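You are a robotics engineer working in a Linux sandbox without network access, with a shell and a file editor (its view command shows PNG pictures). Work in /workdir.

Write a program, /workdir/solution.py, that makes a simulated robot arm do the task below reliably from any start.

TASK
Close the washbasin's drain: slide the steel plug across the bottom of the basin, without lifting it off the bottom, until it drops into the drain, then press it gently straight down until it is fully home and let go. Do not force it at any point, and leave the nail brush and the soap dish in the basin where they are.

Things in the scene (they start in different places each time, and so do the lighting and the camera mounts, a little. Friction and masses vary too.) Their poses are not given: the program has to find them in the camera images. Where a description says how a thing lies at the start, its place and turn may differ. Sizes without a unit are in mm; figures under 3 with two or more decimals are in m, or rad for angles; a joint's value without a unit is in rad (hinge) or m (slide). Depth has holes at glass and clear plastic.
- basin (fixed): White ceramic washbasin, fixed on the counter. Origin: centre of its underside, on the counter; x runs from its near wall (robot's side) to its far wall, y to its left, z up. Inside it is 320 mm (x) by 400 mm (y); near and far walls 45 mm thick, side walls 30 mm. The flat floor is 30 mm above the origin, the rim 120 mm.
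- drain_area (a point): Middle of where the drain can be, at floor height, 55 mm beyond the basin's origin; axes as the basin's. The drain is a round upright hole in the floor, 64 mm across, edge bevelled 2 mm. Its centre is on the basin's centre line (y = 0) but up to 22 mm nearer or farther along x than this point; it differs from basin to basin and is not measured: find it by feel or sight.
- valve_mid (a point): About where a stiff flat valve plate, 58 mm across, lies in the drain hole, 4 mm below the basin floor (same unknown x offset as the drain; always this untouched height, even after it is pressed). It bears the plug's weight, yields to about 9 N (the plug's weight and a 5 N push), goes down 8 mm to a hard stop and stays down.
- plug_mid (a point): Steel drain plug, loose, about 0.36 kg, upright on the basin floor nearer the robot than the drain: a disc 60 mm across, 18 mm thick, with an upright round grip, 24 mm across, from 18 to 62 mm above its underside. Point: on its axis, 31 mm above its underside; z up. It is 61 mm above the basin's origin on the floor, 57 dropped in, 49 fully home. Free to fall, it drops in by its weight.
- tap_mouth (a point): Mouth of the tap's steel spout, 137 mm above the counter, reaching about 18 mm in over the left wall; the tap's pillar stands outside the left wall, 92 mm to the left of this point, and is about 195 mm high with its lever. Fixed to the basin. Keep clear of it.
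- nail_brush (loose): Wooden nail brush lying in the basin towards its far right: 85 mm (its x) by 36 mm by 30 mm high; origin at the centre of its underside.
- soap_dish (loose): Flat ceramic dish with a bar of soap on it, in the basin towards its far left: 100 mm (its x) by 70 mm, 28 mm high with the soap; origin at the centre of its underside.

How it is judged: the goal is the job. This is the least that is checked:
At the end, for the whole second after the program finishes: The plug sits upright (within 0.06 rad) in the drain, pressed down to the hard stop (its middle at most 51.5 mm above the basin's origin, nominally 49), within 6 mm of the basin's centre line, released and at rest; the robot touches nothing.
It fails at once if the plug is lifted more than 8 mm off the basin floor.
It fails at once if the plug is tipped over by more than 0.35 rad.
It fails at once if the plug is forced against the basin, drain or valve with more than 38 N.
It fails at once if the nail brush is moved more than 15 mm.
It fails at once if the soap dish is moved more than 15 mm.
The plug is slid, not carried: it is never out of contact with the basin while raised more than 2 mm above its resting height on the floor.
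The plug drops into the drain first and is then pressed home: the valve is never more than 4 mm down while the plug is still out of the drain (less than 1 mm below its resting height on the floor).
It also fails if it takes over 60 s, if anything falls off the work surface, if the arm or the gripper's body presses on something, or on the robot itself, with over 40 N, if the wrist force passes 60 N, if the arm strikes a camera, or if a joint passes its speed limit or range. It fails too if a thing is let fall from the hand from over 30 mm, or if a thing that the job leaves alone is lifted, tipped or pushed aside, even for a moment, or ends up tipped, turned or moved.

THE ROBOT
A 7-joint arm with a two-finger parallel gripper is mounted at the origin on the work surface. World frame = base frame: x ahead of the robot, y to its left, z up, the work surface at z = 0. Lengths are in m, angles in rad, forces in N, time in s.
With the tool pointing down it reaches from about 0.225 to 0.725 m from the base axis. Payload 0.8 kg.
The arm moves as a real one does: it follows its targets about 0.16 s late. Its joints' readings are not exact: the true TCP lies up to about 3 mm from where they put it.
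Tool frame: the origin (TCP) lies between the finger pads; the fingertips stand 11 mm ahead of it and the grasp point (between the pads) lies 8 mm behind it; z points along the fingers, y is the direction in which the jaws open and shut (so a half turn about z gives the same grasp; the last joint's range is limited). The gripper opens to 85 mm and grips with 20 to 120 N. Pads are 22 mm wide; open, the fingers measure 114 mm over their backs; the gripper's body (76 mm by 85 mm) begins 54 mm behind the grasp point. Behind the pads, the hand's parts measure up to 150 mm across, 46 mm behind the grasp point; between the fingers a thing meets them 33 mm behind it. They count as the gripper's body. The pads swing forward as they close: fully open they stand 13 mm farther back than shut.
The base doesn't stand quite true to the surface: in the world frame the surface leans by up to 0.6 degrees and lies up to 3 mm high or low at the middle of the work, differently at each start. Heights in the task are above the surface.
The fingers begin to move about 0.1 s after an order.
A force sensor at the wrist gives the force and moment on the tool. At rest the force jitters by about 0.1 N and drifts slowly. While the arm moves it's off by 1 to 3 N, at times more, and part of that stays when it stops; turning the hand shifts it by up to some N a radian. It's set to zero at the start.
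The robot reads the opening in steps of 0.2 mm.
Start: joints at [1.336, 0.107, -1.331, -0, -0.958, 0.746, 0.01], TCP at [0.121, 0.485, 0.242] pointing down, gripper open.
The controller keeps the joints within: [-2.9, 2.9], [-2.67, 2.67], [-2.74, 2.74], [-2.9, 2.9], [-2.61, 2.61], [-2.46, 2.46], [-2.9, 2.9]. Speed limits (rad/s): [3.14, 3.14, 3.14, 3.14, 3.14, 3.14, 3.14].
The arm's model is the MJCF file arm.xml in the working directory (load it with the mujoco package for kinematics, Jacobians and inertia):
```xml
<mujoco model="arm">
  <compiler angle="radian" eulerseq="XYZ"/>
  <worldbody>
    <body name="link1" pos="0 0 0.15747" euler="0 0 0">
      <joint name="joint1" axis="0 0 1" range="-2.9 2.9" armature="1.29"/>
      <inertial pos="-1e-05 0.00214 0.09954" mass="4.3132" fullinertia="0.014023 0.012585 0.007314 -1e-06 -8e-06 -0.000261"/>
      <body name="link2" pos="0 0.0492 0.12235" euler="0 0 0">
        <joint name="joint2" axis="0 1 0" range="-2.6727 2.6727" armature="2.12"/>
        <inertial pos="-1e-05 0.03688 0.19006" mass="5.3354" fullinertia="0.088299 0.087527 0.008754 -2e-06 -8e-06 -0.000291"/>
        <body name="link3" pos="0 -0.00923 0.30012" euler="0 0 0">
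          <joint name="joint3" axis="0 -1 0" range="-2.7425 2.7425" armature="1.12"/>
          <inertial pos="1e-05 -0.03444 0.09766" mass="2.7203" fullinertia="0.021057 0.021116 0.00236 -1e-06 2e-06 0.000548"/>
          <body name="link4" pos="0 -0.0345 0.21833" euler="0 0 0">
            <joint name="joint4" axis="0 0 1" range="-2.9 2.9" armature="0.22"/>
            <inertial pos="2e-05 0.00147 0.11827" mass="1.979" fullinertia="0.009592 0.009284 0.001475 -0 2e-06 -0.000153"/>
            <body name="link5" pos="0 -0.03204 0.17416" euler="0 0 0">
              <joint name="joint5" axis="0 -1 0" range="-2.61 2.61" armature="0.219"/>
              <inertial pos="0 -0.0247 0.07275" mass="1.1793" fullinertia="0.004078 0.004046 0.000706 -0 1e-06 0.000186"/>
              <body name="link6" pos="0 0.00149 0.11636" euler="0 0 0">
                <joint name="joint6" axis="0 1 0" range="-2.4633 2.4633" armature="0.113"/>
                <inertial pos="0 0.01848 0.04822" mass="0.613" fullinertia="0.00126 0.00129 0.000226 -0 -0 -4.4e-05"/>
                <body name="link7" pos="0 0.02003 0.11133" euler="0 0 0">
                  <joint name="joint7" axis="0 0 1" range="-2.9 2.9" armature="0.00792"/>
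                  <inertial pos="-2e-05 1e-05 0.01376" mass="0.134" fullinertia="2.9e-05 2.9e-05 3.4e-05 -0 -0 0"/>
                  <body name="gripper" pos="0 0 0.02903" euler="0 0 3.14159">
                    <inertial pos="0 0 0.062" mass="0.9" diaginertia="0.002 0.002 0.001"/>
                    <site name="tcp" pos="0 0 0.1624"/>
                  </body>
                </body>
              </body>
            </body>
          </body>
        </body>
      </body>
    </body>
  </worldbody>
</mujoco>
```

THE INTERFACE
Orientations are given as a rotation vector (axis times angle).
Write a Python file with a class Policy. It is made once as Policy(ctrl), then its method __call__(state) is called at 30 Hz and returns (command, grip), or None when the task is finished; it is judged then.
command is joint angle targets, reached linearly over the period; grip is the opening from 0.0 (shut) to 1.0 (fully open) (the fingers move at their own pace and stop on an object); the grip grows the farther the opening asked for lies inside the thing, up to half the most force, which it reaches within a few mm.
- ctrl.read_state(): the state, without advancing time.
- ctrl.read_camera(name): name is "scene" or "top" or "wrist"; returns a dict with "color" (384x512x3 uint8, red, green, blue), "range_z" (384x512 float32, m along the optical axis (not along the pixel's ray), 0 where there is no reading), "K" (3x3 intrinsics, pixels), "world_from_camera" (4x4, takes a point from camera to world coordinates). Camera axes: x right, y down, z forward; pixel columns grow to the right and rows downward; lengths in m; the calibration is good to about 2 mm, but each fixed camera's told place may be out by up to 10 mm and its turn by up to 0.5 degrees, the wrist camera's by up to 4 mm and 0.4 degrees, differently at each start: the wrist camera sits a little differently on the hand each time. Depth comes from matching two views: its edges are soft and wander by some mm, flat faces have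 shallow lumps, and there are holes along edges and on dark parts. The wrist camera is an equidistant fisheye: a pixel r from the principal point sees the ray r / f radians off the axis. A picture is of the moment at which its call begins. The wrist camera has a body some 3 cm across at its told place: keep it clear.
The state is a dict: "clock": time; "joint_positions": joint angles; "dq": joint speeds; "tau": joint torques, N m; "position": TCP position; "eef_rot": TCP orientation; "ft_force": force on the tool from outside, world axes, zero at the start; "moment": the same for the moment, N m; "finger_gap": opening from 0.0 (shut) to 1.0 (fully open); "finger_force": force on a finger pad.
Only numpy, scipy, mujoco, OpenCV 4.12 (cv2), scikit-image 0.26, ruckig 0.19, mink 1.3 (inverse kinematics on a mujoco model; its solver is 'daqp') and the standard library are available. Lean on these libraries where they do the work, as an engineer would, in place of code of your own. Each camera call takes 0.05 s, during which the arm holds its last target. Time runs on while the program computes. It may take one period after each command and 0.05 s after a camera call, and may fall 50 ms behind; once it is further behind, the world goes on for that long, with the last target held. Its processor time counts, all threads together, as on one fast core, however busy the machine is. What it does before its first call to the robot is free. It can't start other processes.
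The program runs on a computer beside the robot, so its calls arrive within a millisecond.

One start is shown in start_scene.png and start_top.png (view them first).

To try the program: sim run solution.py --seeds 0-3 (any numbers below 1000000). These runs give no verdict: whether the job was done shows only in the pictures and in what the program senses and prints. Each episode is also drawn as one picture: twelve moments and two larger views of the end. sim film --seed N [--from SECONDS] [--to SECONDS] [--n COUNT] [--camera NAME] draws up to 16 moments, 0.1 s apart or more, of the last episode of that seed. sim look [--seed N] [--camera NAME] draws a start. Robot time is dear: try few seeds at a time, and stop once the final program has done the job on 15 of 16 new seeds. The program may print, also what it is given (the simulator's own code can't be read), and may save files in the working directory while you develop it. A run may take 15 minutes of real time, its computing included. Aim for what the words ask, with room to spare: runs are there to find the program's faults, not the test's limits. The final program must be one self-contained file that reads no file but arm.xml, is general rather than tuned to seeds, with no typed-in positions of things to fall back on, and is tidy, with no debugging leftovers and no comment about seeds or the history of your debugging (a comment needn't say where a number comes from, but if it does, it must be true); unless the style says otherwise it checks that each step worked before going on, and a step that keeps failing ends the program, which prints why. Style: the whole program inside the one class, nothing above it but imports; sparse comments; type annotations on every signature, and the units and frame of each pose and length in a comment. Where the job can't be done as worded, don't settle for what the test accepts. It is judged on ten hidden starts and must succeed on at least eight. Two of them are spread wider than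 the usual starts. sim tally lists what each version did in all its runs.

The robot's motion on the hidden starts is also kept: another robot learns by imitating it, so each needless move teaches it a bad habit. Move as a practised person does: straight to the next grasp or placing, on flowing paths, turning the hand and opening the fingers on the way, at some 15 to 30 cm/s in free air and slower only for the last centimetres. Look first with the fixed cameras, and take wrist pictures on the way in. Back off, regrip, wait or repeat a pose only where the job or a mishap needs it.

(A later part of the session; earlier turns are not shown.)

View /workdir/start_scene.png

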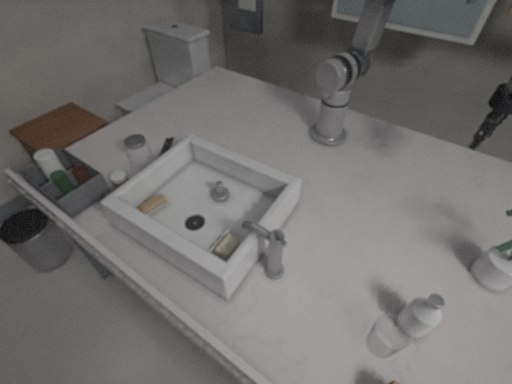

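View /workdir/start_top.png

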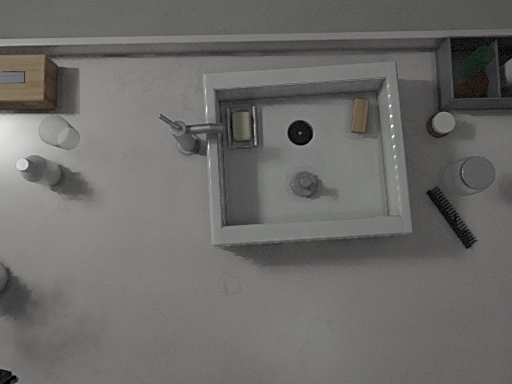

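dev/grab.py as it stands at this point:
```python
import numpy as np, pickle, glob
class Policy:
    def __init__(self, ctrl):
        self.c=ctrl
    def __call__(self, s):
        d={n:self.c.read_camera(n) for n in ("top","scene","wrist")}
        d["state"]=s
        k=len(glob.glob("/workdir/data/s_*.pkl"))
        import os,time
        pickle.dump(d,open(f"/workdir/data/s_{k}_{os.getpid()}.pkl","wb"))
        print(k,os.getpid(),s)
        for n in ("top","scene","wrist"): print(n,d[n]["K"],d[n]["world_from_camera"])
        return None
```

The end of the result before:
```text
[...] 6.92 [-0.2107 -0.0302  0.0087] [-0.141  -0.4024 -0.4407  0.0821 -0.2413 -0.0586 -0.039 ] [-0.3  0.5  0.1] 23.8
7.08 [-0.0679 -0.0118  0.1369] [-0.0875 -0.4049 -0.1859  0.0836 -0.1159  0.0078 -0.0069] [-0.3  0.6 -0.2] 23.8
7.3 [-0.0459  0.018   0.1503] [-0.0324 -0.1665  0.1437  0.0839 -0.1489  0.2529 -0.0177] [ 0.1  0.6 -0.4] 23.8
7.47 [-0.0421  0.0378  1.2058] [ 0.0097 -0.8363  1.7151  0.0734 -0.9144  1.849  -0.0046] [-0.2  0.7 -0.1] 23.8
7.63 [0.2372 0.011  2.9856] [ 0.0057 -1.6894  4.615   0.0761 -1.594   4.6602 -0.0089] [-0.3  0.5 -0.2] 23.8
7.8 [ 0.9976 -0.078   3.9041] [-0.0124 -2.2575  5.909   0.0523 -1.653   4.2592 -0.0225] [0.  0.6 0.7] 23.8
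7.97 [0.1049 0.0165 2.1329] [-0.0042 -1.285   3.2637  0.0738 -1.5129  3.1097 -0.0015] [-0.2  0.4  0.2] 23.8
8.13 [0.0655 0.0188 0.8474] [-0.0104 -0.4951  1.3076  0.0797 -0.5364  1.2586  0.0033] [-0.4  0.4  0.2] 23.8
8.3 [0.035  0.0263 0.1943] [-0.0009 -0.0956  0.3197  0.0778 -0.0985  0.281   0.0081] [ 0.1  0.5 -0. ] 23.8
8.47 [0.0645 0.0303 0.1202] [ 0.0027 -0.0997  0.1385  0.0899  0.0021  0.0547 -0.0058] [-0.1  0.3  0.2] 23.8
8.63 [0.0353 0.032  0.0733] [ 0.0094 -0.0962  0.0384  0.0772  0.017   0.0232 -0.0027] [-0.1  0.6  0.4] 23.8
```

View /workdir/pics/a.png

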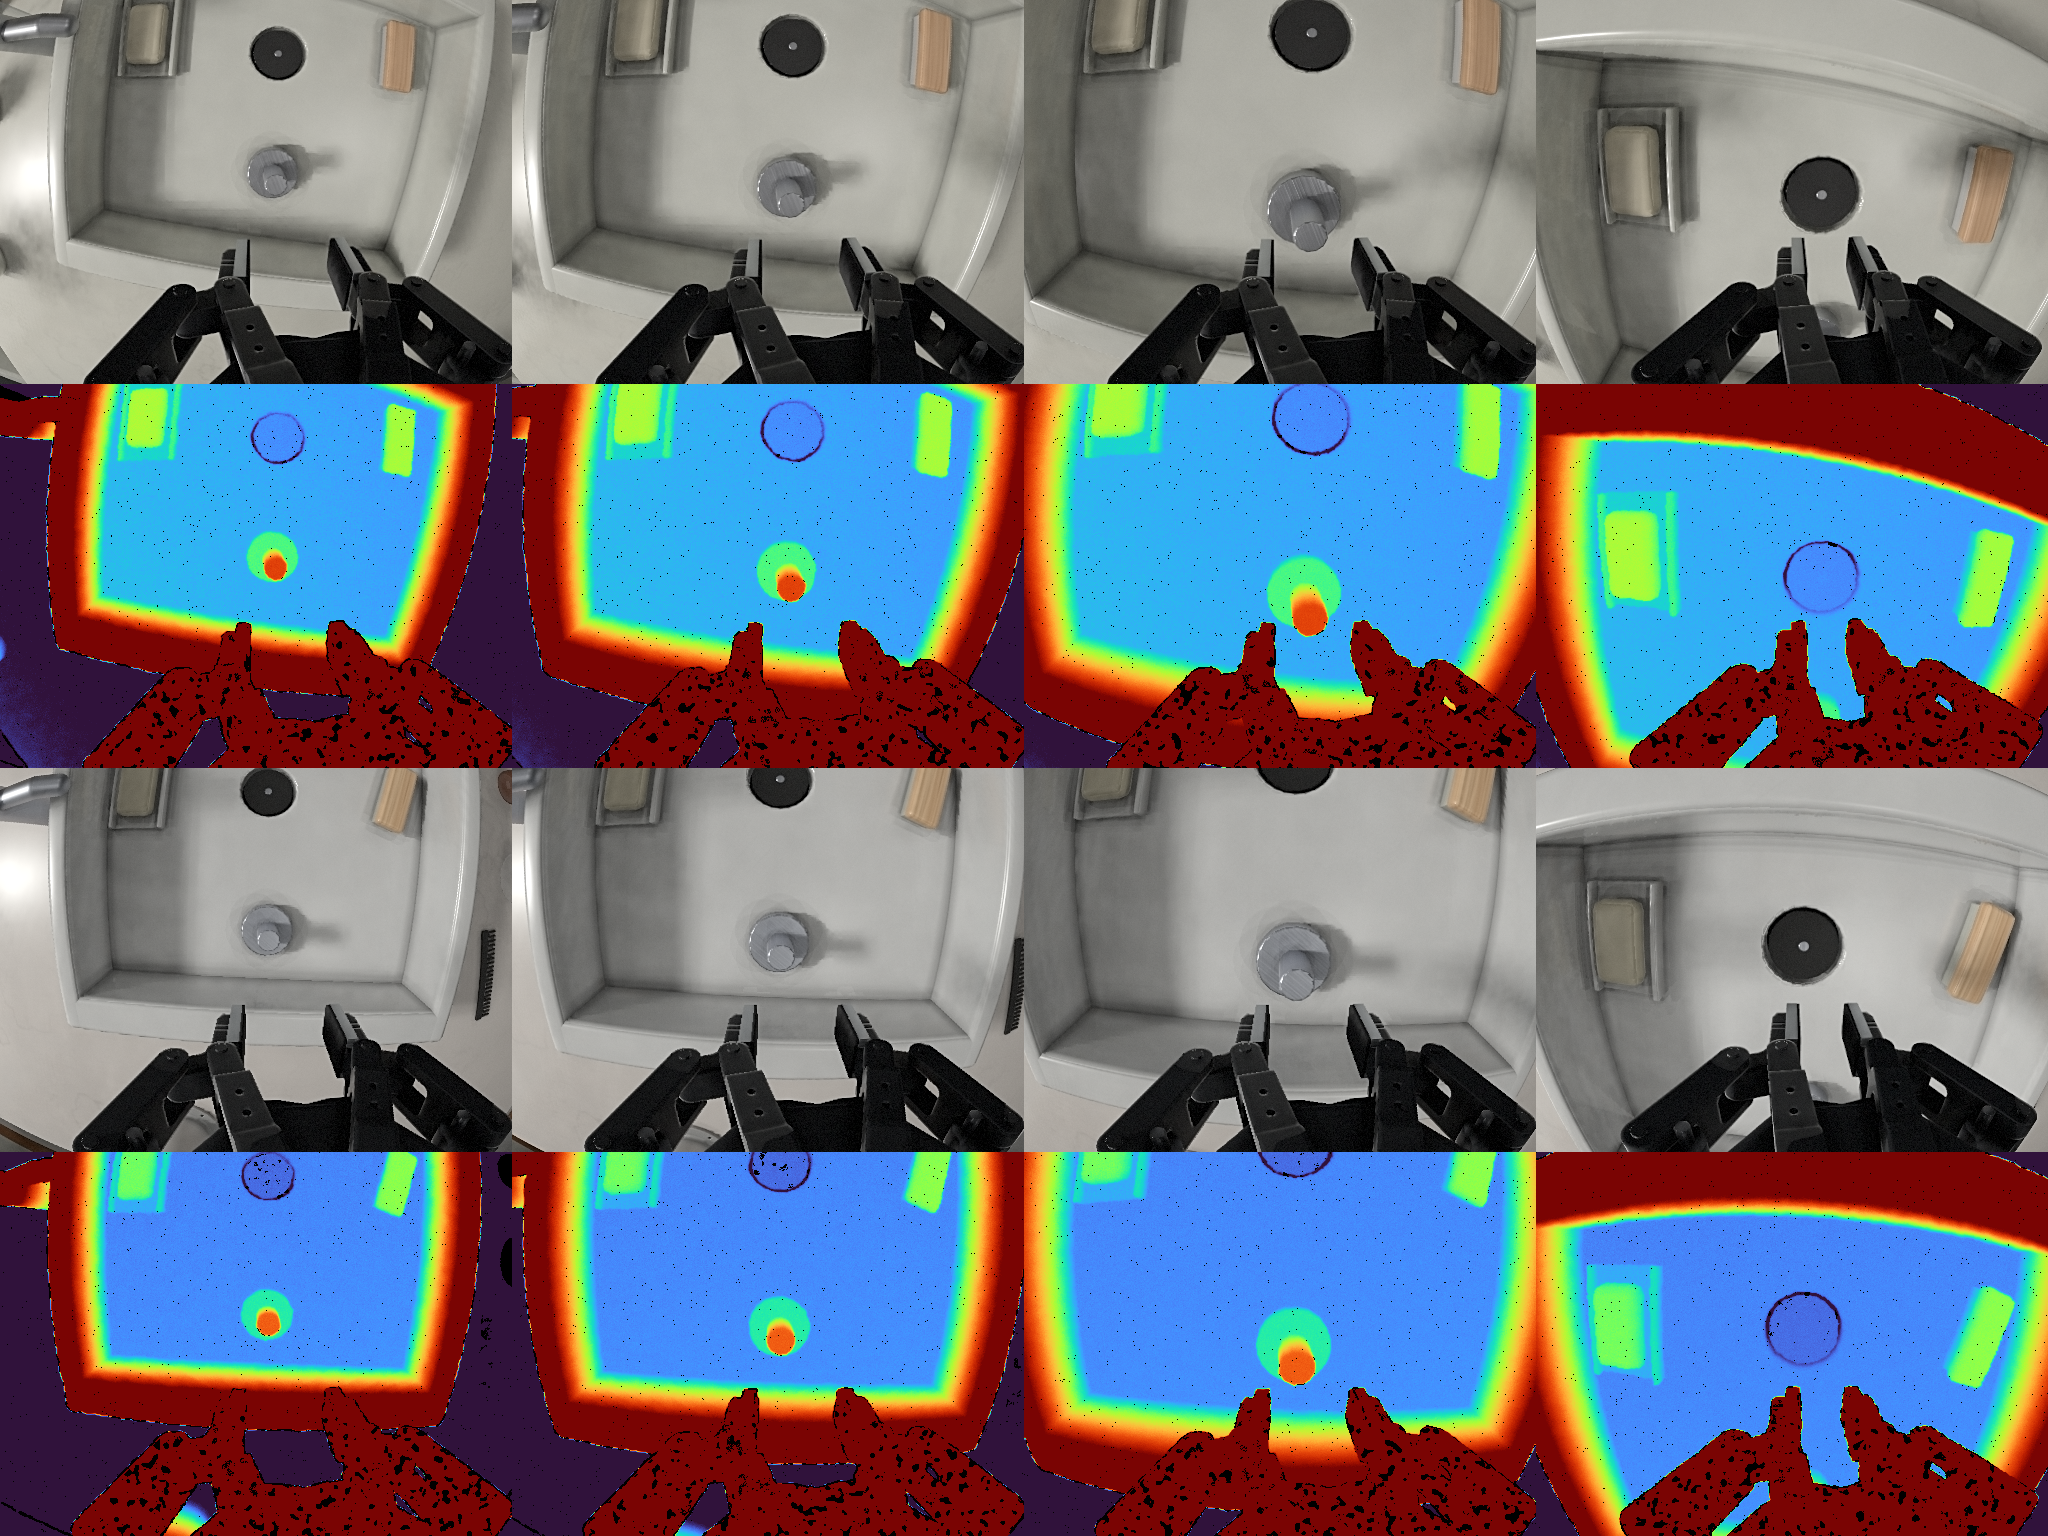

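```bash
cd /workdir; cat > dev/v3.py <<'E'
import pickle,glob,cv2,numpy as np
from scipy.spatial.transform import Rotation as Rot
from scipy.optimize import least_squares
np.set_printoptions(precision=2,suppress=True,linewidth=200)
def cloud(c):
    K=c['K'];z=c['range_z'];v,u=np.mgrid[:384,:512]
    x=(u-K[0,2])/K[0,0];y=(v-K[1,2])/K[1,1];r=np.hypot(x,y);s=np.tan(r)/r
    T=c['world_from_camera'];R=np.stack([x*s,y*s,np.ones_like(x)],-1)@T[:3,:3].T
    return R*z[...,None]+T[:3,3],R
def plane(P,tol=(.01,.004,.002)):
    A=np.c_[P[:,:2],np.ones(len(P))];co=np.array([0,0,np.median(P[:,2])])
    for t in tol:
        k=abs(A@co-P[:,2])<t;co=np.linalg.lstsq(A[k],P[k,2],rcond=None)[0]
    return co
crops=[]
for f in glob.glob('data/p_*'):
    log,pics=pickle.load(open(f,'rb'))
    g=pics[3][0]['position'][:2];dg=pics[4][0]['position'][:2]
    for i,(s,c) in enumerate(pics):
        P,R=cloud(c);ok=c['range_z']>0;o=c['world_from_camera'][:3,3]
        fl=plane(P[ok&(abs(P[...,2]-.03)<.012)]);h=P[...,2]-P[...,:2]@fl[:2]-fl[2]
        msg=f'{i} fl {fl[:2]*1000} {(fl@[*g,1])*1000:.1f}'
        if i<4:
            near=ok&(np.linalg.norm(P[...,:2]-g,axis=-1)<.055)
            t=P[near&(abs(h-.062)<.003)];c0=t[:,:2].mean(0)
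            w=P[near&(abs(h-.009)<.004)][:,:2];n=w-c0;n/=np.linalg.norm(n,axis=1)[:,None]
            d=o[:2]-w;w=w[(n*d).sum(1)>.01]
            r=least_squares(lambda c:np.linalg.norm(w-c,axis=1)-.03,c0,loss='soft_l1',f_scale=.0005)
            msg+=f' top {c0*1000} h {np.median(h[near&(h>.055)&(h<.07)])*1000:.1f} wall {r.x*1000} n{len(w)} sd {r.fun.std()*1000:.2f}'
        Q=o+R*((fl@[*dg,1]-.003-o[2])/R[...,2])[...,None]
        gr=c['color'].mean(2);near=np.linalg.norm(Q[...,:2]-dg,axis=-1)<.07
        m=(near&(gr<.5*np.percentile(gr[near],70))&(~ok|(h<.005))).astype(np.uint8)
        cs=max(cv2.findContours(m,cv2.RETR_EXTERNAL,cv2.CHAIN_APPROX_NONE)[0],key=cv2.contourArea)[:,0]
        cs=cs[cs[:,1]>1];w=Q[cs[:,1],cs[:,0],:2]
        r=least_squares(lambda c:np.linalg.norm(w-c[:2],axis=1)-c[2],[*w.mean(0),.03],loss='soft_l1',f_scale=.0005)
        st=(np.linalg.norm(Q[...,:2]-r.x[:2],axis=-1)<.008)&(gr>90)
        print(msg,'drain',r.x*1000,f'{r.fun.std()*1000:.2f}','stud',Q[st][:,:2].mean(0)*1000 if st.any() else 0)
        if i in(2,4):
            u,v=cs.mean(0).astype(int);v=max(v,50);crops.append(cv2.resize(c['color'][v-50:v+50,u-50:u+50,::-1],None,fx=4,fy=4))
    s,c=pics[3];P,_=cloud(c);Rt=Rot.from_rotvec(s['eef_rot']).as_matrix();L=((P-s['position'])@Rt)[c['range_z']>0]*1000
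    print('cam in tool',(c['world_from_camera'][:3,3]-s['position'])@Rt*1000)
    L=L[(abs(L[:,0])<35)&(abs(L[:,1])<90)]
    for z in range(10,-80,-5):
        k=L[(L[:,2]<z+2.5)&(L[:,2]>z-2.5)]
        if len(k)>5:print(z,len(k),'y',np.percentile(k[:,1],[1,99]),'x',np.percentile(k[:,0],[99]), 'x outer',np.percentile(k[abs(k[:,1])>np.abs(k[:,1]).max()-10,0],90))
cv2.imwrite('pics/a.png',np.hstack(crops))
E
python dev/v3.py
```

View /workdir/pics/a.png

```text
0 fl [-3.08 11.82] 32.9 top [479.33  84.22] h 61.4 wall [477.43  85.08] n61 sd 0.41 drain [616.32  66.83  30.94] 0.81 stud [616.41  66.34]
1 fl [-3.2  11.84] 32.7 top [479.63  83.66] h 61.4 wall [477.89  84.26] n90 sd 0.23 drain [616.3   66.47  30.99] 0.89 stud [616.43  65.68]
2 fl [-3.32 11.88] 32.4 top [479.79  83.6 ] h 61.4 wall [477.52  83.46] n168 sd 0.33 drain [616.24  66.16  31.14] 0.51 stud [616.41  65.32]
3 fl [-3.29 11.92] 32.3 top [479.69  83.37] h 61.4 wall [477.36  83.65] n186 sd 0.31 drain [616.26  66.02  31.07] 0.50 stud [616.42  65.45]
4 fl [-3.21 12.09] 32.5 drain [617.2   67.29  31.36] 0.99 stud [617.84  66.54]
cam in tool [  78.47  -17.61 -129.96]
10 47 y [-55.34  47.62] x [6.36] x outer -10.74569288448686
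5 116 y [-33.73  44.04] x [8.63] x outer 0.2699040869776516
0 273 y [-34.24  43.42] x [9.2] x outer -12.320070132607835
-5 336 y [-34.73  43.62] x [9.41] x outer -20.090005759610044
-10 353 y [-41.13  38.09] x [9.43] x outer -11.949310652438903
-15 403 y [-34.32  35.78] x [9.19] x outer -13.534910541981445
-20 400 y [-63.08  51.18] x [9.3] x outer -17.737251286440962
-25 405 y [-55.35  57.26] x [9.4] x outer -2.3327604439763427
-30 497 y [-60.88  59.59] x [10.29] x outer -11.833660489428146
-35 654 y [-48.36  63.41] x [11.75] x outer -6.025345889993815
-40 1092 y [-52.69  57.9 ] x [11.6] x outer -6.101270024955556
-45 2421 y [-51.71  56.19] x [11.4] x outer -7.231051266915125
-50 1639 y [-53.83  58.14] x [11.47] x outer -2.739937540063396
-55 1459 y [-55.    58.33] x [15.04] x outer 5.554874872102796
-60 2009 y [-56.64  58.69] x [15.5] x outer -2.483667591946957
-65 2867 y [-57.45  60.59] x [15.46] x outer -2.7594340292444426
-70 3251 y [-59.08  61.51] x [15.59] x outer -3.5282372121755916
-75 2969 y [-60.11  63.55] x [15.7] x outer -1.7167453889040067
0 fl [-6.68 -2.77] 27.9 top [420.03 -76.66] h 61.6 wall [417.73 -77.02] n50 sd 0.35 drain [582.48 -49.36  31.2 ] 0.89 stud [582.35 -50.11]
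1 fl [-6.71 -2.79] 28.0 top [420.05 -76.35] h 61.8 wall [418.41 -76.76] n72 sd 0.21 drain [582.55 -49.34  31.31] 0.44 stud [582.23 -49.57]
2 fl [-6.64 -2.81] 28.1 top [420.42 -76.29] h 61.9 wall [418.59 -76.94] n115 sd 0.26 drain [583.14 -49.32  31.88] 0.25 stud 0
3 fl [-6.66 -2.82] 28.1 top [420.26 -76.41] h 61.8 wall [418.7  -77.28] n141 sd 0.26 drain [583.38 -49.34  31.93] 0.26 stud 0
4 fl [-6.57 -2.98] 28.3 drain [582.24 -46.68  31.63] 0.92 stud [582.56 -47.55]
cam in tool [  78.47  -17.64 -129.97]
10 43 y [-40.21  44.49] x [7.38] x outer -8.165340206398724
5 145 y [-37.36  54.75] x [9.28] x outer -28.47199058172538
0 259 y [-37.13  43.49] x [9.67] x outer -17.46172667430217
-5 344 y [-38.38  47.56] x [9.83] x outer -18.162611188411923
-10 383 y [-35.8   46.79] x [10.03] x outer -9.003454403197674
-15 440 y [-62.33  51.83] x [9.86] x outer -27.306069691550704
-20 430 y [-66.66  34.86] x [9.9] x outer -23.04616830088385
-25 494 y [-47.4   51.23] x [9.98] x outer -20.21853490788968
-30 479 y [-52.97  56.06] x [11.06] x outer -23.988054085101865
-35 802 y [-54.68  58.23] x [12.15] x outer 5.694052212938815
-40 1141 y [-56.09  53.41] x [12.12] x outer -10.199464134403941
-45 2617 y [-54.84  52.76] x [11.82] x outer -14.900490867117108
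-50 1475 y [-57.24  60.95] x [12.4] x outer -8.904116841012625
-55 1478 y [-59.13  54.67] x [15.76] x outer 5.224554688454666
-60 2156 y [-60.02  56.93] x [16.] x outer -5.161343300075922
-65 2903 y [-61.17  57.97] x [16.02] x outer -7.7863065468913035
-70 3283 y [-62.11  58.21] x [16.13] x outer -6.221609555061329
-75 2950 y [-64.92  60.71] x [16.2] x outer -8.28058395697583
```

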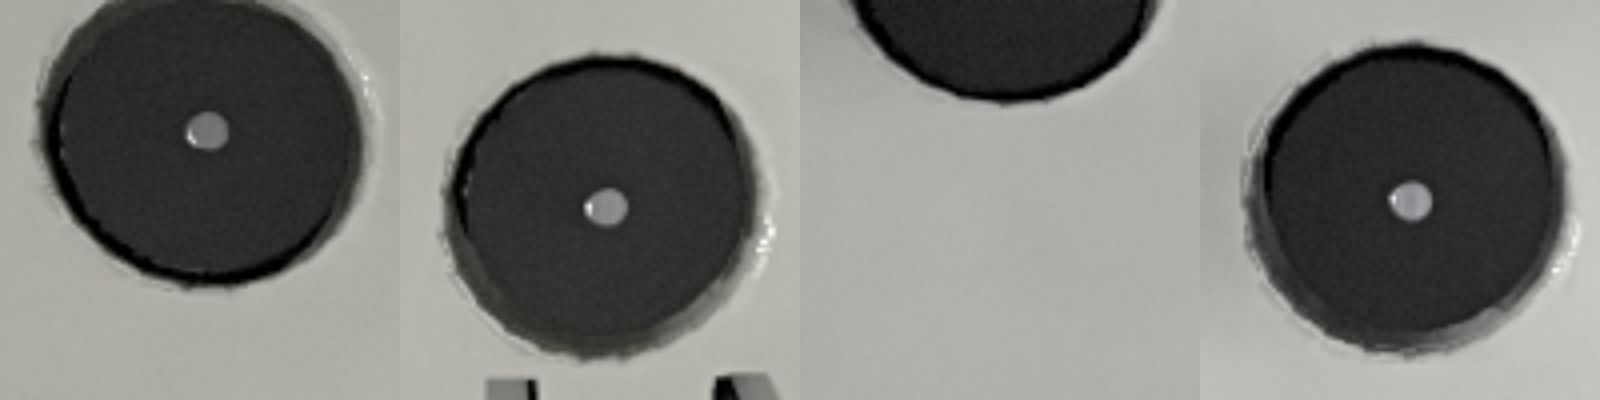

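```bash
cd /workdir; cat > dev/v4.py <<'E'
exec(open('dev/v3.py').read().split('crops=[]')[0])
crops=[]
def proj(c,X):
    T=c['world_from_camera'];K=c['K'];q=(X-T[:3,3])@T[:3,:3];r=np.hypot(q[...,0],q[...,1]);th=np.arctan2(r,q[...,2])
    return q[...,:2]/r[...,None]*th[...,None]*K[0,0]+K[:2,2]
for f in glob.glob('data/p_*'):
    log,pics=pickle.load(open(f,'rb'))
    g=pics[3][0]['position'][:2];row=[]
    for i,(s,c) in enumerate(pics[:4]):
        P,R=cloud(c);ok=c['range_z']>0;o=c['world_from_camera'][:3,3]
        fl=plane(P[ok&(abs(P[...,2]-.03)<.012)]);h=P[...,2]-P[...,:2]@fl[:2]-fl[2];z0=fl@[*g,1]
        near=ok&(np.linalg.norm(P[...,:2]-g,axis=-1)<.055)
        c0=P[near&(abs(h-.062)<.003)][:,:2].mean(0)
        def fit(w,r,free):
            return least_squares(lambda c:np.linalg.norm(w-c[:2],axis=1)-(c[2] if free else r),[*c0,r],loss='soft_l1',f_scale=.0005).x*1000
        # disc outline
        w=P[near&(abs(h-.009)<.004)];n=w[:,:2]-c0;face=(n*(o[:2]-w[:,:2])).sum(1)>0
        w2=o+(w-o)*((z0+.018-o[2])/(w[:,2]-o[2]))[:,None];W=np.where(face[:,None],w,w2)[:,:2]
        W=W[abs(np.linalg.norm(W-c0,axis=1)-.03)<.005]
        side=P[near&(h>.028)&(h<.052)][:,:2];side=side[(np.linalg.norm(side-c0,axis=1)<.016)&(((side-c0)*(o[:2]-side)).sum(1)>.0003)]
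        a=fit(W,.03,1)
        print(i,'top',c0*1000,'near',fit(w[face,:2],.03,0),'all',a,'side',fit(side,.012,0),len(side))
        if i in (1,3):
          for hh,rr in((.018,.03),(.062,.012)):
            gx=np.linspace(-.04,.04,401);X=np.stack(np.broadcast_arrays(a[0]/1000-gx[:,None],a[1]/1000-gx[None,:],z0+hh),-1)
            uv=proj(c,X).astype(np.float32);im=cv2.remap(c['color'][...,::-1],uv[...,0],uv[...,1],cv2.INTER_CUBIC)
            for t in np.arange(0,6.28,.2): cv2.circle(im,(round(200+rr*5000*np.cos(t)),round(200+rr*5000*np.sin(t))),1,(0,0,255),-1)
            row.append(im)
    crops.append(np.hstack(row))
cv2.imwrite('pics/a.png',np.vstack(crops))
E
python dev/v4.py
```

View /workdir/pics/a.png

```text
0 top [479.33  84.22] near [477.44  84.97  30.  ] all [478.38  84.93  29.3 ] side [478.25  83.83  12.  ] 112
1 top [479.63  83.66] near [477.88  84.28  30.  ] all [478.75  84.48  29.18] side [477.7   83.74  12.  ] 165
2 top [479.79  83.6 ] near [477.5   83.52  30.  ] all [478.34  83.74  29.22] side [477.88  83.51  12.  ] 350
3 top [479.69  83.37] near [477.36  83.68  30.  ] all [478.29  83.83  29.2 ] side [477.63  83.62  12.  ] 424
0 top [420.03 -76.66] near [417.78 -77.14  30.  ] all [418.45 -77.19  29.52] side [418.78 -77.    12.  ] 79
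1 top [420.05 -76.35] near [418.44 -76.84  30.  ] all [419.08 -77.03  29.58] side [418.77 -76.99  12.  ] 142
2 top [420.42 -76.29] near [418.57 -76.92  30.  ] all [418.94 -76.69  29.57] side [418.72 -77.06  12.  ] 270
3 top [420.26 -76.41] near [418.66 -77.18  30.  ] all [418.86 -76.61  29.64] side [418.62 -76.69  12.  ] 340
```

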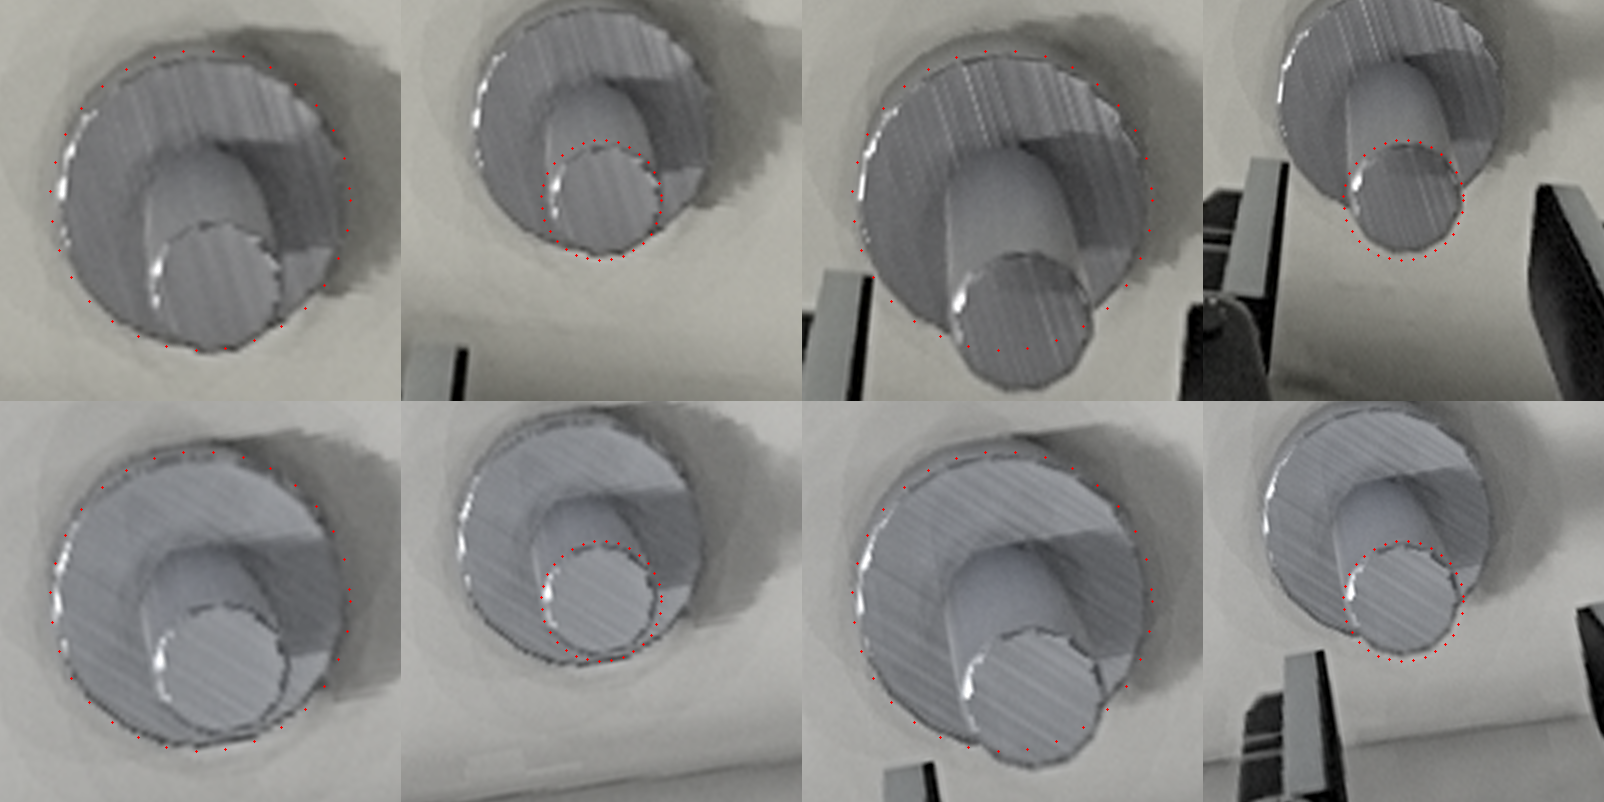

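```bash
cd /workdir; cat > solution.py <<'E'
from collections.abc import Generator
from typing import Any

import cv2
import mink
import mujoco
import numpy as np
import ruckig
from scipy.optimize import least_squares
from scipy.spatial import cKDTree
from scipy.spatial.transform import Rotation


class Policy:
    """Slides the plug over the basin floor into the drain and presses it home.

    Lengths are in m, angles in rad, forces in N, times in s. Points are in the world
    frame unless marked otherwise. A hand pose is the TCP's (x, y, z, yaw), pointing down.
    """

    Command = tuple[np.ndarray, float]
    Steps = Generator[Command, None, None]

    DT = 1 / 30
    ATTEMPTS = 3

    # Basin frame, m.
    INNER = np.array([0.160, 0.200])
    OUTER = np.array([0.205, 0.230])
    DRAIN_AREA = np.array([0.055, 0.0])
    # Heights above the basin floor, m.
    COUNTER, RIM = -0.030, 0.090
    DISC_TOP, GRIP_TOP = 0.018, 0.062
    GRASP_Z, HOVER_Z, CLEAR_Z = 0.050, 0.085, 0.120
    # Radii, and depths below the basin floor, m.
    DISC_R, DRAIN_R = 0.030, 0.032
    VALVE_DEPTH, HOME_DEPTH = 0.004, 0.012
    # Half extents of the finger links at rim height (tool x, y) and finger gaps, m.
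    HAND = np.array([0.016, 0.056])
    GAP_FULL, GAP_OPEN, GAP_GRIP, GRIP_WIDTH = 0.085, 0.040, 0.019, 0.024
    # Pushes on top of the plug's own weight, N.
    SLIDE_PUSH, PRESS_PUSH, FORCE_LIMIT = 3.0, 15.0, 25.0
    ADMITTANCE = 0.0006  # m/s per N

    def __init__(self, ctrl: Any) -> None:
        self.ctrl = ctrl
        model = mujoco.MjModel.from_xml_path("arm.xml")
        self.arm = mink.Configuration(model)
        self.tcp_task = mink.FrameTask("tcp", "site", position_cost=1.0, orientation_cost=0.3)
        self.damping = mink.DampingTask(model, 0.003 * np.array([1, 1, 1, 5, 1, 1, 1]))
        self.limits = [mink.ConfigurationLimit(model, min_distance_from_limits=0.05)]

        # The hand's height moves independently of the rest, so that paths curve into descents.
        self.otg = ruckig.Ruckig(4, self.DT)
        self.motion, self.sample = ruckig.InputParameter(4), ruckig.OutputParameter(4)
        phase, free = ruckig.Synchronization.Phase, ruckig.Synchronization.No
        self.motion.per_dof_synchronization = [phase, phase, free, phase]
        self.motion.max_velocity = [0.26, 0.26, 0.15, 1.5]
        self.motion.max_acceleration = [0.5, 0.5, 0.35, 3.0]
        self.motion.max_jerk = [2.5, 2.5, 2.0, 15.0]

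        self.state: dict[str, Any] = {}
        self.pose = np.zeros(4)  # commanded hand pose
        self.tilt = np.zeros(3)  # commanded lean off the vertical, world rotation vector
        self.gap = self.GAP_OPEN
        self.tare = np.zeros(3)
        self.rays: dict[str, np.ndarray] = {}  # camera frame, per unit of depth
        self.basin_xy, self.basin_axes = np.zeros(2), np.eye(2)
        self.floor = np.zeros(3)  # world z = floor @ (x, y, 1)
        self.plug, self.drain = np.zeros(2), np.zeros(2)  # world xy
        self.sunk = 0.0  # plug's underside below the floor, m
        self.yaw = 0.0
        self.bulge = 0.0  # leftward bow of the slide, as a share of its length
        self.steps = self._job()

    def __call__(self, state: dict[str, Any]) -> Command | None:
        self.state = state
        try:
            return next(self.steps, None)
        except RuntimeError as error:
            print(f"Stopped: {error}")
            return None

    # The job

    def _job(self) -> Steps:
        self._take_over()
        self._survey()
        for _ in range(self.ATTEMPTS):
            trouble = "the plug is not fully home"
            try:
                yield from self._reach()
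                yield from self._grasp()
                if self.sunk < 0.75 * self.VALVE_DEPTH:
                    yield from self._slide()
                yield from self._press()
            except RuntimeError as error:
                trouble = str(error)
            yield from self._let_go()
            if self._look() and self.sunk > self.HOME_DEPTH - 0.002:
                print(f"Done: the plug sits {self.sunk * 1000:.1f} mm down in the drain.")
                return
            print(f"Attempt failed: {trouble}")
        raise RuntimeError(f"{trouble}, after {self.ATTEMPTS} attempts")

    def _reach(self) -> Steps:
        """Arcs over the rim and down around the plug's grip, looking twice on the way."""
        look_heights = [np.inf, self.CLEAR_Z + 0.015]  # TCP above the floor
        height, misses = self.pose[2] - self._floor_z(self.plug), 0
        self._rest()
        self.tare = self.state["ft_force"].copy()
        for _ in self._ticks(10.0, "the hand did not reach the plug"):
            floor = self._floor_z(self.plug)
            off = np.linalg.norm(self._tcp()[:2] - self.plug)
            if look_heights and off < 0.05 and self._tcp()[2] - floor < look_heights[0]:
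                if self._look():
                    look_heights.pop(0)
                elif (misses := misses + 1) > 4:
                    raise RuntimeError("the wrist camera cannot find the plug")
            to_go = np.linalg.norm(self.pose[:2] - self.plug)
            if to_go < 0.11:
                height = min(height, self.CLEAR_Z)
            if len(look_heights) < 2 and to_go < 0.02:
                height = min(height, self.HOVER_Z)
            if not look_heights and off < 0.004:
                height = self.GRASP_Z - self.sunk
            goal = np.r_[self.plug, floor + height, self.yaw]
            yield self._glide(goal)

            force = self._force()
            if np.linalg.norm(force) > 12.0:
                raise RuntimeError("the hand met something on its way to the plug")
            if self._tcp()[2] > floor + self.HOVER_Z:
                self.tare += 0.1 * force
            if height < self.HOVER_Z and np.linalg.norm(self._tcp() - goal[:3]) < 0.002:
                return

    def _grasp(self) -> Steps:
        self.gap = self.GAP_GRIP
        free_forces = []
        for _ in self._ticks(1.5, "the fingers did not close on the plug's grip"):
            gap = self.state["finger_gap"] * self.GAP_FULL
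            if self.state["finger_force"] < 0.5:
                free_forces.append(self.state["ft_force"])
                self.tare = np.mean(free_forces[-4:], axis=0)
            elif self.state["finger_force"] > 15.0 and abs(gap - self.GRIP_WIDTH) < 0.003:
                return
            yield self._command()

    def _slide(self) -> Steps:
        """Slides the plug under a light push until it sinks onto the valve."""
        for _ in self._ticks(2.0, "the floor was not felt under the plug"):
            if self._force()[2] > 0.5 * self.SLIDE_PUSH:
                break
            yield self._bear_down(self.SLIDE_PUSH)

        start, shift = self.pose[:2].copy(), self.drain - self.plug
        aim, aimed = start + shift, False  # TCP xy with the plug over the drain
        duration = 0.8 + np.linalg.norm(shift) / 0.09
        level = self._tcp()[2] + self.sunk  # TCP z with the plug on the floor
        for time in self._ticks(duration + 8.0, "the plug did not drop into the drain"):
            off = np.linalg.norm(self._tcp()[:2] - aim)
            if not aimed and off < 0.09:
                aimed = True
                if self._look():
                    aim = self._tcp()[:2] + self.drain - self.plug
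            if off > 0.012:
                level = self._tcp()[2]
            self.sunk = level - self._tcp()[2]
            if time > duration and self.sunk > 0.75 * self.VALVE_DEPTH:
                return

            shift += 0.2 * (aim - start - shift)
            u = min(time / duration, 1.0)
            self.pose[:2] = start + self._bow(shift, self.bulge, u**3 * (10 - 15 * u + 6 * u**2))
            # If it stays up, feel for the hole on a widening spiral.
            search = max(time - duration - 1.5, 0.0)
            self.pose[:2] += 0.0012 * search * np.array([np.cos(4 * search), np.sin(4 * search)])
            yield self._bear_down(self.SLIDE_PUSH)

    def _press(self) -> Steps:
        level = self._tcp()[2] + self.sunk
        for _ in self._ticks(5.0, "the plug did not go down to the stop"):
            self.sunk = level - self._tcp()[2]
            if self._force()[2] > self.PRESS_PUSH - 3.0 and self.sunk > self.HOME_DEPTH - 0.002:
                return
            yield self._bear_down(self.PRESS_PUSH)

    def _let_go(self) -> Steps:
        self.gap = self.GAP_OPEN
        self.pose[2] = self._tcp()[2]
        for _ in self._ticks(2.0, "the fingers did not open"):
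            if self.state["finger_gap"] * self.GAP_FULL > self.GRIP_WIDTH + 0.005:
                break
            yield self._command()
        self._rest()
        goal = self.pose.copy()
        goal[2] = max(goal[2], self._floor_z(goal[:2]) + self.CLEAR_Z)
        for _ in self._ticks(3.0, "the hand did not come clear"):
            if self._tcp()[2] > goal[2] - 0.003:
                return
            yield self._glide(goal)

    # Motion

    def _take_over(self) -> None:
        self.arm.update(self.state["joint_positions"])
        turn = Rotation.from_rotvec(self.state["eef_rot"])
        ahead = turn.apply([1.0, 0.0, 0.0])
        self.pose = np.r_[self._tcp(), np.arctan2(ahead[1], ahead[0])]
        self.tilt = (turn * Rotation.from_euler("xz", [np.pi, self.pose[3]]).inv()).as_rotvec()

    def _ticks(self, limit: float, why: str) -> Generator[float, None, None]:
        """Counts off control periods, in s, and fails once the limit has passed."""
        yield from np.arange(self.DT, limit, self.DT)
        raise RuntimeError(why)

    def _tcp(self) -> np.ndarray:
        return np.asarray(self.state["position"])

    def _force(self) -> np.ndarray:
        return self.state["ft_force"] - self.tare

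    def _command(self) -> Command:
        self.tilt *= 0.9
        turn = Rotation.from_rotvec(self.tilt) * Rotation.from_euler("xz", [np.pi, self.pose[3]])
        self.tcp_task.set_target(mink.SE3(np.r_[turn.as_quat(scalar_first=True), self.pose[:3]]))
        for _ in range(2):
            speeds = mink.solve_ik(self.arm, [self.tcp_task, self.damping], self.DT, "daqp", limits=self.limits)
            self.arm.integrate_inplace(speeds, self.DT)
        return self.arm.q.copy(), self.gap / self.GAP_FULL

    def _rest(self) -> None:
        self.motion.current_position = self.pose.tolist()
        self.motion.current_velocity = self.motion.current_acceleration = [0.0] * 4

    def _glide(self, goal: np.ndarray) -> Command:
        """One jerk-limited step towards a hand pose."""
        self.motion.target_position = goal.tolist()
        self.otg.update(self.motion, self.sample)
        self.sample.pass_to_input(self.motion)
        self.pose = np.array(self.sample.new_position)
        return self._command()

    def _bear_down(self, push: float) -> Command:
        """One step of regulating the downward push (N) on the gripped plug."""
        force = self._force()
        if np.linalg.norm(force) > self.FORCE_LIMIT:
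            raise RuntimeError("the plug met too much resistance")
        self.pose[2] += self.ADMITTANCE * (force[2] - push) * self.DT
        return self._command()

    # Planning

    @staticmethod
    def _bow(shift: np.ndarray, bulge: float, share: float | np.ndarray) -> np.ndarray:
        """World xy offset a share of the way along a shift that is bowed to its left."""
        left = np.array([-shift[1], shift[0]])
        return np.multiply.outer(share, shift) + np.multiply.outer(4 * share * (1 - share) * bulge, left)

    def _plan(self, loose: np.ndarray, tall: np.ndarray) -> None:
        """Bows the slide round loose things and turns the hand clear of tall ones (both world xy)."""
        shift, shares = self.drain - self.plug, np.linspace(0.0, 1.0, 15)
        corners = self.INNER * np.array([[1, 1], [-1, 1], [-1, -1], [1, -1]])
        rim = np.linspace(corners, np.roll(corners, 1, axis=0), 80).reshape(-1, 2)
        rim = self.basin_xy + rim @ self.basin_axes.T
        on_floor, tall = cKDTree(np.r_[loose, rim]), np.r_[tall, rim]

        def crowding(bulge: float) -> float:
            room = on_floor.query(self.plug + self._bow(shift, bulge, shares))[0] - self.DISC_R
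            return np.sum(np.maximum(0.02 - room, 0.0) ** 2) + (0.02 * bulge) ** 2

        self.bulge = min(np.linspace(-0.3, 0.3, 21), key=crowding)
        path = self.plug + self._bow(shift, self.bulge, shares[::2])

        # The wrist camera is on the tool's +x side and has to face the drain, more or less.
        bearing = np.arctan2(shift[1], shift[0])
        azimuth = np.arctan2(self.plug[1], self.plug[0])

        def awkwardness(yaw: float) -> float:
            outside = np.abs((tall - path[:, None]) @ self._axes(yaw)) - self.HAND
            room = np.linalg.norm(np.maximum(outside, 0.0), axis=-1) + np.minimum(outside.max(axis=-1), 0.0)
            return 0.004 * abs(yaw - bearing) - min(room.min(), 0.02)

        yaws = np.clip(bearing + np.linspace(-0.8, 0.8, 17), azimuth - 2.5, azimuth + 2.5)
        self.yaw = min(yaws, key=awkwardness)

    # Perception

    @staticmethod
    def _axes(yaw: float) -> np.ndarray:
        return np.array([[np.cos(yaw), -np.sin(yaw)], [np.sin(yaw), np.cos(yaw)]])

    def _floor_z(self, xy: np.ndarray) -> np.ndarray:
        return xy @ self.floor[:2] + self.floor[2]

    def _picture(self, name: str) -> tuple[np.ndarray, np.ndarray, np.ndarray, np.ndarray]:
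        """Grey image, world points (NaN without depth), world rays and the camera's world place."""
        shot = self.ctrl.read_camera(name)
        depth, pose, k = shot["range_z"], shot["world_from_camera"].astype(np.float32), shot["K"]
        if name not in self.rays:
            rows, columns = np.indices(depth.shape)
            x, y = (columns - k[0, 2]) / k[0, 0], (rows - k[1, 2]) / k[1, 1]
            angle = np.hypot(x, y) + 1e-9
            spread = np.tan(angle) / angle if name == "wrist" else 1.0
            self.rays[name] = np.dstack([x * spread, y * spread, np.ones_like(x)]).astype(np.float32)
        rays = cv2.transform(self.rays[name], pose[:3, :3])
        points = pose[:3, 3] + rays * np.where(depth > 0, depth, np.nan)[..., None]
        return cv2.cvtColor(shot["color"], cv2.COLOR_RGB2GRAY), points, rays, pose[:3, 3]

    @staticmethod
    def _fit_plane(points: np.ndarray) -> np.ndarray:
        """The nearly level plane z = plane @ (x, y, 1) that most of the world points lie on."""
        if len(points) < 100:
            raise RuntimeError("the camera sees no level surface")
        basis = np.c_[points[:, :2], np.ones(len(points))]
        plane = np.array([0.0, 0.0, np.median(points[:, 2])])
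        for tolerance in (0.012, 0.005, 0.003):
            near = np.abs(basis @ plane - points[:, 2]) < tolerance
            plane = np.linalg.lstsq(basis[near], points[near, 2], rcond=None)[0]
        return plane

    @staticmethod
    def _fit_circle(points: np.ndarray, radius: float, guess: np.ndarray) -> np.ndarray:
        """World xy centre of a circle of known radius through world xy points."""
        return least_squares(lambda centre: np.linalg.norm(points - centre, axis=1) - radius,
                             guess.astype(float), loss="soft_l1", f_scale=0.0005, max_nfev=20).x

    @staticmethod
    def _largest(mask: np.ndarray) -> np.ndarray:
        count, labels, stats, _ = cv2.connectedComponentsWithStats(mask.astype(np.uint8))
        return labels == 1 + np.argmax(stats[1:, cv2.CC_STAT_AREA]) if count > 1 else labels > 0

    def _survey(self) -> None:
        """Finds the basin, plug, drain and obstacles from the top camera, and plans the job."""
        grey, points, rays, eye = self._picture("top")
        xy, sparse = points[..., :2], points[::5, ::5]
        counter = self._fit_plane(sparse[np.abs(sparse[..., 2]) < 0.03])
        self.floor = counter - [0.0, 0.0, self.COUNTER]
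        at_rim = np.abs(points[..., 2] - self._floor_z(xy) - self.RIM) < 0.012
        rim = cv2.morphologyEx(at_rim.astype(np.uint8), cv2.MORPH_CLOSE, np.ones((3, 3)))
        rim = self._largest(cv2.morphologyEx(rim, cv2.MORPH_OPEN, np.ones((5, 5)))) & at_rim
        centre, size, degrees = cv2.minAreaRect(xy[rim])
        if np.abs(np.sort(size) - 2 * self.OUTER).max() > 0.03:
            raise RuntimeError("the top camera cannot find the basin")
        yaw = np.radians(degrees + 90 * (size[0] > size[1]))
        self.basin_xy, self.basin_axes = np.array(centre), self._axes((yaw + np.pi / 2) % np.pi - np.pi / 2)

        window = cv2.boundingRect(rim.astype(np.uint8))
        crop = np.s_[window[1]:window[1] + window[3], window[0]:window[0] + window[2]]
        grey, points, rays, xy = grey[crop], points[crop], rays[crop], xy[crop]
        inside = np.all(np.abs((xy - self.basin_xy) @ self.basin_axes) < self.INNER - 0.015, axis=-1)
        self.floor = self._fit_plane(points[inside][::5])
        height = points[..., 2] - self._floor_z(xy)
        core = np.all(np.abs((xy - self.basin_xy) @ self.basin_axes) < self.INNER - 0.025, axis=-1)
        grip = self._largest(core & (np.abs(height - self.GRIP_TOP) < 0.02))
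        if grip.sum() < 15:
            raise RuntimeError("the top camera cannot find the plug")
        self.plug = xy[grip].mean(axis=0).astype(float)

        area = self.basin_xy + self.basin_axes @ self.DRAIN_AREA
        drain = self._find_drain(grey, height, rays, eye, area, 0.065)
        if drain is None:
            raise RuntimeError("the top camera cannot find the drain")
        self.drain = drain

        raised = inside & (height > 0.007) & (np.linalg.norm(xy - self.plug, axis=-1) > self.DISC_R + 0.008)
        loose = cv2.morphologyEx(raised.astype(np.uint8), cv2.MORPH_OPEN, np.ones((2, 2))) > 0
        self._plan(xy[loose], xy[height > self.RIM + 0.015][::3])

    def _look(self) -> bool:
        """Updates the floor, plug and drain from a wrist picture; False if the plug isn't seen."""
        grey, points, rays, eye = self._picture("wrist")
        sparse = points[::5, ::5].reshape(-1, 3)
        inside = np.all(np.abs((sparse[:, :2] - self.basin_xy) @ self.basin_axes) < self.INNER - 0.02, axis=-1)
        self.floor = self._fit_plane(sparse[inside & (np.abs(sparse[:, 2] - self._floor_z(sparse[:, :2])) < 0.02)])
        height = points[..., 2] - self._floor_z(points[..., :2])

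        drain = self._find_drain(grey, height, rays, eye, self.drain, 0.06)
        if drain is not None:
            self.drain = drain
        held = self.gap == self.GAP_GRIP
        guess = self._tcp()[:2] if held else self.plug
        near = np.linalg.norm(points[..., :2] - guess, axis=-1) < 0.055
        if not held:
            grip = self._largest(near & (height > 0.042) & (height < self.GRIP_TOP + 0.008))
            if grip.sum() < 100:
                return False
            top = np.percentile(height[grip], 80)
            guess = points[grip & (height > top - 0.003)][:, :2].mean(axis=0)
            self.plug, self.sunk = guess.astype(float), max(self.GRIP_TOP - float(top), 0.0)
            if self.sunk > 0.75 * self.VALVE_DEPTH:
                return True

        # Half way up, the disc's near side is seen directly; its far side is the top edge's silhouette.
        edge = points[near & (np.abs(height - self.DISC_TOP / 2) < 0.004)]
        far = np.sum((edge[:, :2] - guess) * (eye[:2] - edge[:, :2]), axis=1) < 0
        stretch = (self._floor_z(guess) + self.DISC_TOP - eye[2]) / (edge[:, 2] - eye[2])
        edge = eye[:2] + (edge[:, :2] - eye[:2]) * np.where(far, stretch, 1.0)[:, None]
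        edge = edge[np.abs(np.linalg.norm(edge - guess, axis=1) - self.DISC_R) < 0.008]
        if len(edge) < 30:
            return False
        self.plug = self._fit_circle(edge, self.DISC_R - 0.0005, guess)
        return True

    def _find_drain(self, grey: np.ndarray, height: np.ndarray, rays: np.ndarray, eye: np.ndarray,
                    guess: np.ndarray, reach: float) -> np.ndarray | None:
        """World xy centre of the dark disc within reach (m) of a world xy guess, if enough of it shows."""
        drop = self._floor_z(guess) - 0.75 * self.VALVE_DEPTH - eye[2]
        xy = eye[:2] + rays[..., :2] * (np.float32(drop) / rays[..., 2:])
        near = (np.linalg.norm(xy - guess, axis=-1) < reach) & (rays[..., 2] < 0)
        covered = cv2.morphologyEx((height > 0.007).astype(np.uint8), cv2.MORPH_OPEN, np.ones((2, 2)))
        clear = near & (cv2.dilate(covered, np.ones((3, 3))) == 0)
        if clear.sum() < 200:
            return None
        dark = self._largest(clear & (grey < 0.55 * np.percentile(grey[clear], 80)))
        contours, _ = cv2.findContours(dark.astype(np.uint8), cv2.RETR_EXTERNAL, cv2.CHAIN_APPROX_NONE)
        if not contours:
            return None
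        columns, rows = contours[0][:, 0].T
        open_floor = cv2.erode(clear.astype(np.uint8), np.ones((3, 3)), borderValue=0)[rows, columns] > 0
        edge = xy[rows, columns][open_floor]
        if len(edge) < 25:
            return None
        centre = self._fit_circle(edge, self.DRAIN_R - 0.001, xy[dark].mean(axis=0))
        on_circle = np.abs(np.linalg.norm(edge - centre, axis=1) - self.DRAIN_R) < 0.004
        spokes = edge[on_circle] - centre
        sectors = np.unique(np.floor(np.arctan2(spokes[:, 1], spokes[:, 0]) * 6 / np.pi))
        return centre if len(sectors) >= 7 else None
E
cat > dev/mk.py <<'E'
import sys
src=open('/workdir/solution.py').read()
extra=sys.argv[1] if len(sys.argv)>1 else ''
open('/workdir/dev/logged.py','w').write(src+'''
import pickle,time as _t,os
_Base=Policy
class Cam:
    def __init__(s,c): s.c=c;s.pics=[]
    def read_camera(s,n):
        r=s.c.read_camera(n);s.pics.append((n,r));return r
class Policy(_Base):
    def __init__(s,c):
        super().__init__(Cam(c));s.log=[];s.marks=[]
    def _survey(s):
        t=_t.process_time();super()._survey()
        s.tag=f"{s.plug[0]*1000:.0f}_{s.plug[1]*1000:.0f}"
        print('tag',s.tag,'plug(b)',((s.plug-s.basin_xy)@s.basin_axes*1000).round(),'drain(b)',((s.drain-s.basin_xy)@s.basin_axes*1000).round(),'yaw %.2f bulge %.2f cpu %.0f'%(s.yaw,s.bulge,(_t.process_time()-t)*1000))
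    def _look(s,*a):
        t=_t.process_time();r=super()._look(*a)
        print(' look t%.2f'%s.state['clock'],r,'tcp',(s._tcp()*1000).round(1),'plug',(s.plug*1000).round(1),'drain',(s.drain*1000).round(1),'floor %.1f sunk %.1f cpu %.0f'%(s._floor_z(s.plug)*1000,s.sunk*1000,(_t.process_time()-t)*1000));return r
    def __call__(s,st):
        r=super().__call__(st)
        g=s.steps.gi_yieldfrom
        s.log.append(dict(st,ph=g.__name__ if g else '',pose=s.pose.copy(),F=s._force(),sunk=s.sunk,q=None if r is None else r[0]))
        if r is None:
            pickle.dump((s.log,s.ctrl.pics),open(f'/workdir/data/r_{s.tag}.pkl','wb'))
            for ph in dict.fromkeys(l['ph'] for l in s.log):
                L=[l for l in s.log if l['ph']==ph];F=np.array([l['F'] for l in L])
                if ph:print('  %-8s t %.1f-%.1f Fz %.1f..%.1f Fxy %.1f sunk %.1f'%(ph,L[0]['clock'],L[-1]['clock'],F[:,2].min(),F[:,2].max(),np.hypot(F[:,0],F[:,1]).max(),L[-1]['sunk']*1000))
        return r
'''+extra)
E
cat > dev/offline.py <<'E'
import sys,pickle,glob,numpy as np,time
sys.path.insert(0,'.');from solution import Policy
class C:
    def read_camera(s,n): return s.d[n]
for f in sorted(glob.glob('data/s_*.pkl'),key=lambda s:int(s.split('_')[1])):
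    c=C();c.d=pickle.load(open(f,'rb'));p=Policy(c);t=time.process_time();r=p(c.d['state'])
    print(f,((p.plug-p.basin_xy)@p.basin_axes*1000).round(),((p.drain-p.basin_xy)@p.basin_axes*1000).round(),'yaw %.2f bear %.2f bulge %.2f'%(p.yaw,np.arctan2(*(p.drain-p.plug)[::-1]),p.bulge),round(time.process_time()-t,3))
E
OMP_NUM_THREADS=1 OPENBLAS_NUM_THREADS=1 python dev/offline.py
```

```text
Traceback (most recent call last):
  File "/workdir/dev/offline.py", line 6, in <module>
    c=C();c.d=pickle.load(open(f,'rb'));p=Policy(c);t=time.process_time();r=p(c.d['state'])
                                                                            ~^^^^^^^^^^^^^^
  File "/workdir/solution.py", line 79, in __call__
    return next(self.steps, None)
  File "/workdir/solution.py", line 88, in _job
    self._survey()
    ~~~~~~~~~~~~^^
  File "/workdir/solution.py", line 369, in _survey
    self._plan(xy[loose], xy[height > self.RIM + 0.015][::3])
    ~~~~~~~~~~^^^^^^^^^^^^^^^^^^^^^^^^^^^^^^^^^^^^^^^^^^^^^^^
  File "/workdir/solution.py", line 267, in _plan
    on_floor, tall = cKDTree(np.r_[loose, rim]), np.r_[tall, rim]
                     ~~~~~~~^^^^^^^^^^^^^^^^^^^
  File "scipy/spatial/_ckdtree.pyx", line 560, in scipy.spatial._ckdtree.cKDTree.__init__
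ValueError: data must be finite, check for nan or inf values
```

```bash
cd /workdir; sed -i 's/loose = cv2.morphologyEx(raised.astype(np.uint8), cv2.MORPH_OPEN, np.ones((2, 2))) > 0/loose = raised \& (cv2.morphologyEx(raised.astype(np.uint8), cv2.MORPH_OPEN, np.ones((2, 2))) > 0)/' solution.py; OMP_NUM_THREADS=1 OPENBLAS_NUM_THREADS=1 python dev/offline.py
```

```text
data/s_0_929.pkl [-79.  80.] [47. -0.] yaw -0.34 bear -0.34 bulge 0.00 0.04
data/s_1_927.pkl [-70. -18.] [68.  1.] yaw -0.12 bear -0.12 bulge 0.00 0.038
data/s_2_932.pkl [-91.  -5.] [36.  1.] yaw 0.09 bear 0.09 bulge 0.00 0.034
data/s_3_928.pkl [-59. -56.] [59.  2.] yaw 0.25 bear 0.25 bulge 0.00 0.036
data/s_4_1466.pkl [ 69. -46.] [47.  1.] yaw 1.86 bear 1.86 bulge 0.00 0.03
data/s_5_1459.pkl [-74. 127.] [60.  0.] yaw -0.98 bear -0.98 bulge 0.00 0.031
data/s_6_1465.pkl [-62. -91.] [76. -1.] yaw 0.52 bear 0.52 bulge 0.00 0.03
data/s_7_1462.pkl [-68. -82.] [35.  1.] yaw 0.57 bear 0.57 bulge 0.00 0.034
data/s_8_4034.pkl [  -5. -124.] [74.  0.] yaw 0.91 bear 0.91 bulge 0.00 0.034
data/s_9_4033.pkl [ -74. -133.] [51. -1.] yaw 0.93 bear 0.83 bulge 0.00 0.036
data/s_10_4032.pkl [-100. -125.] [39.  1.] yaw 0.30 bear 0.50 bulge 0.00 0.036
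data/s_11_4031.pkl [-101.  122.] [64. -0.] yaw -0.31 bear -0.51 bulge 0.00 0.034
data/s_12_4565.pkl [-34.  97.] [58. -0.] yaw -0.94 bear -0.94 bulge 0.00 0.036
data/s_13_4569.pkl [ -4. -80.] [68.  1.] yaw 0.90 bear 0.90 bulge 0.00 0.038
data/s_14_4571.pkl [  9. -57.] [37.  1.] yaw 1.00 bear 1.00 bulge 0.00 0.036
data/s_15_4563.pkl [27. 57.] [63.  0.] yaw -1.08 bear -1.08 bulge 0.00 0.034
```

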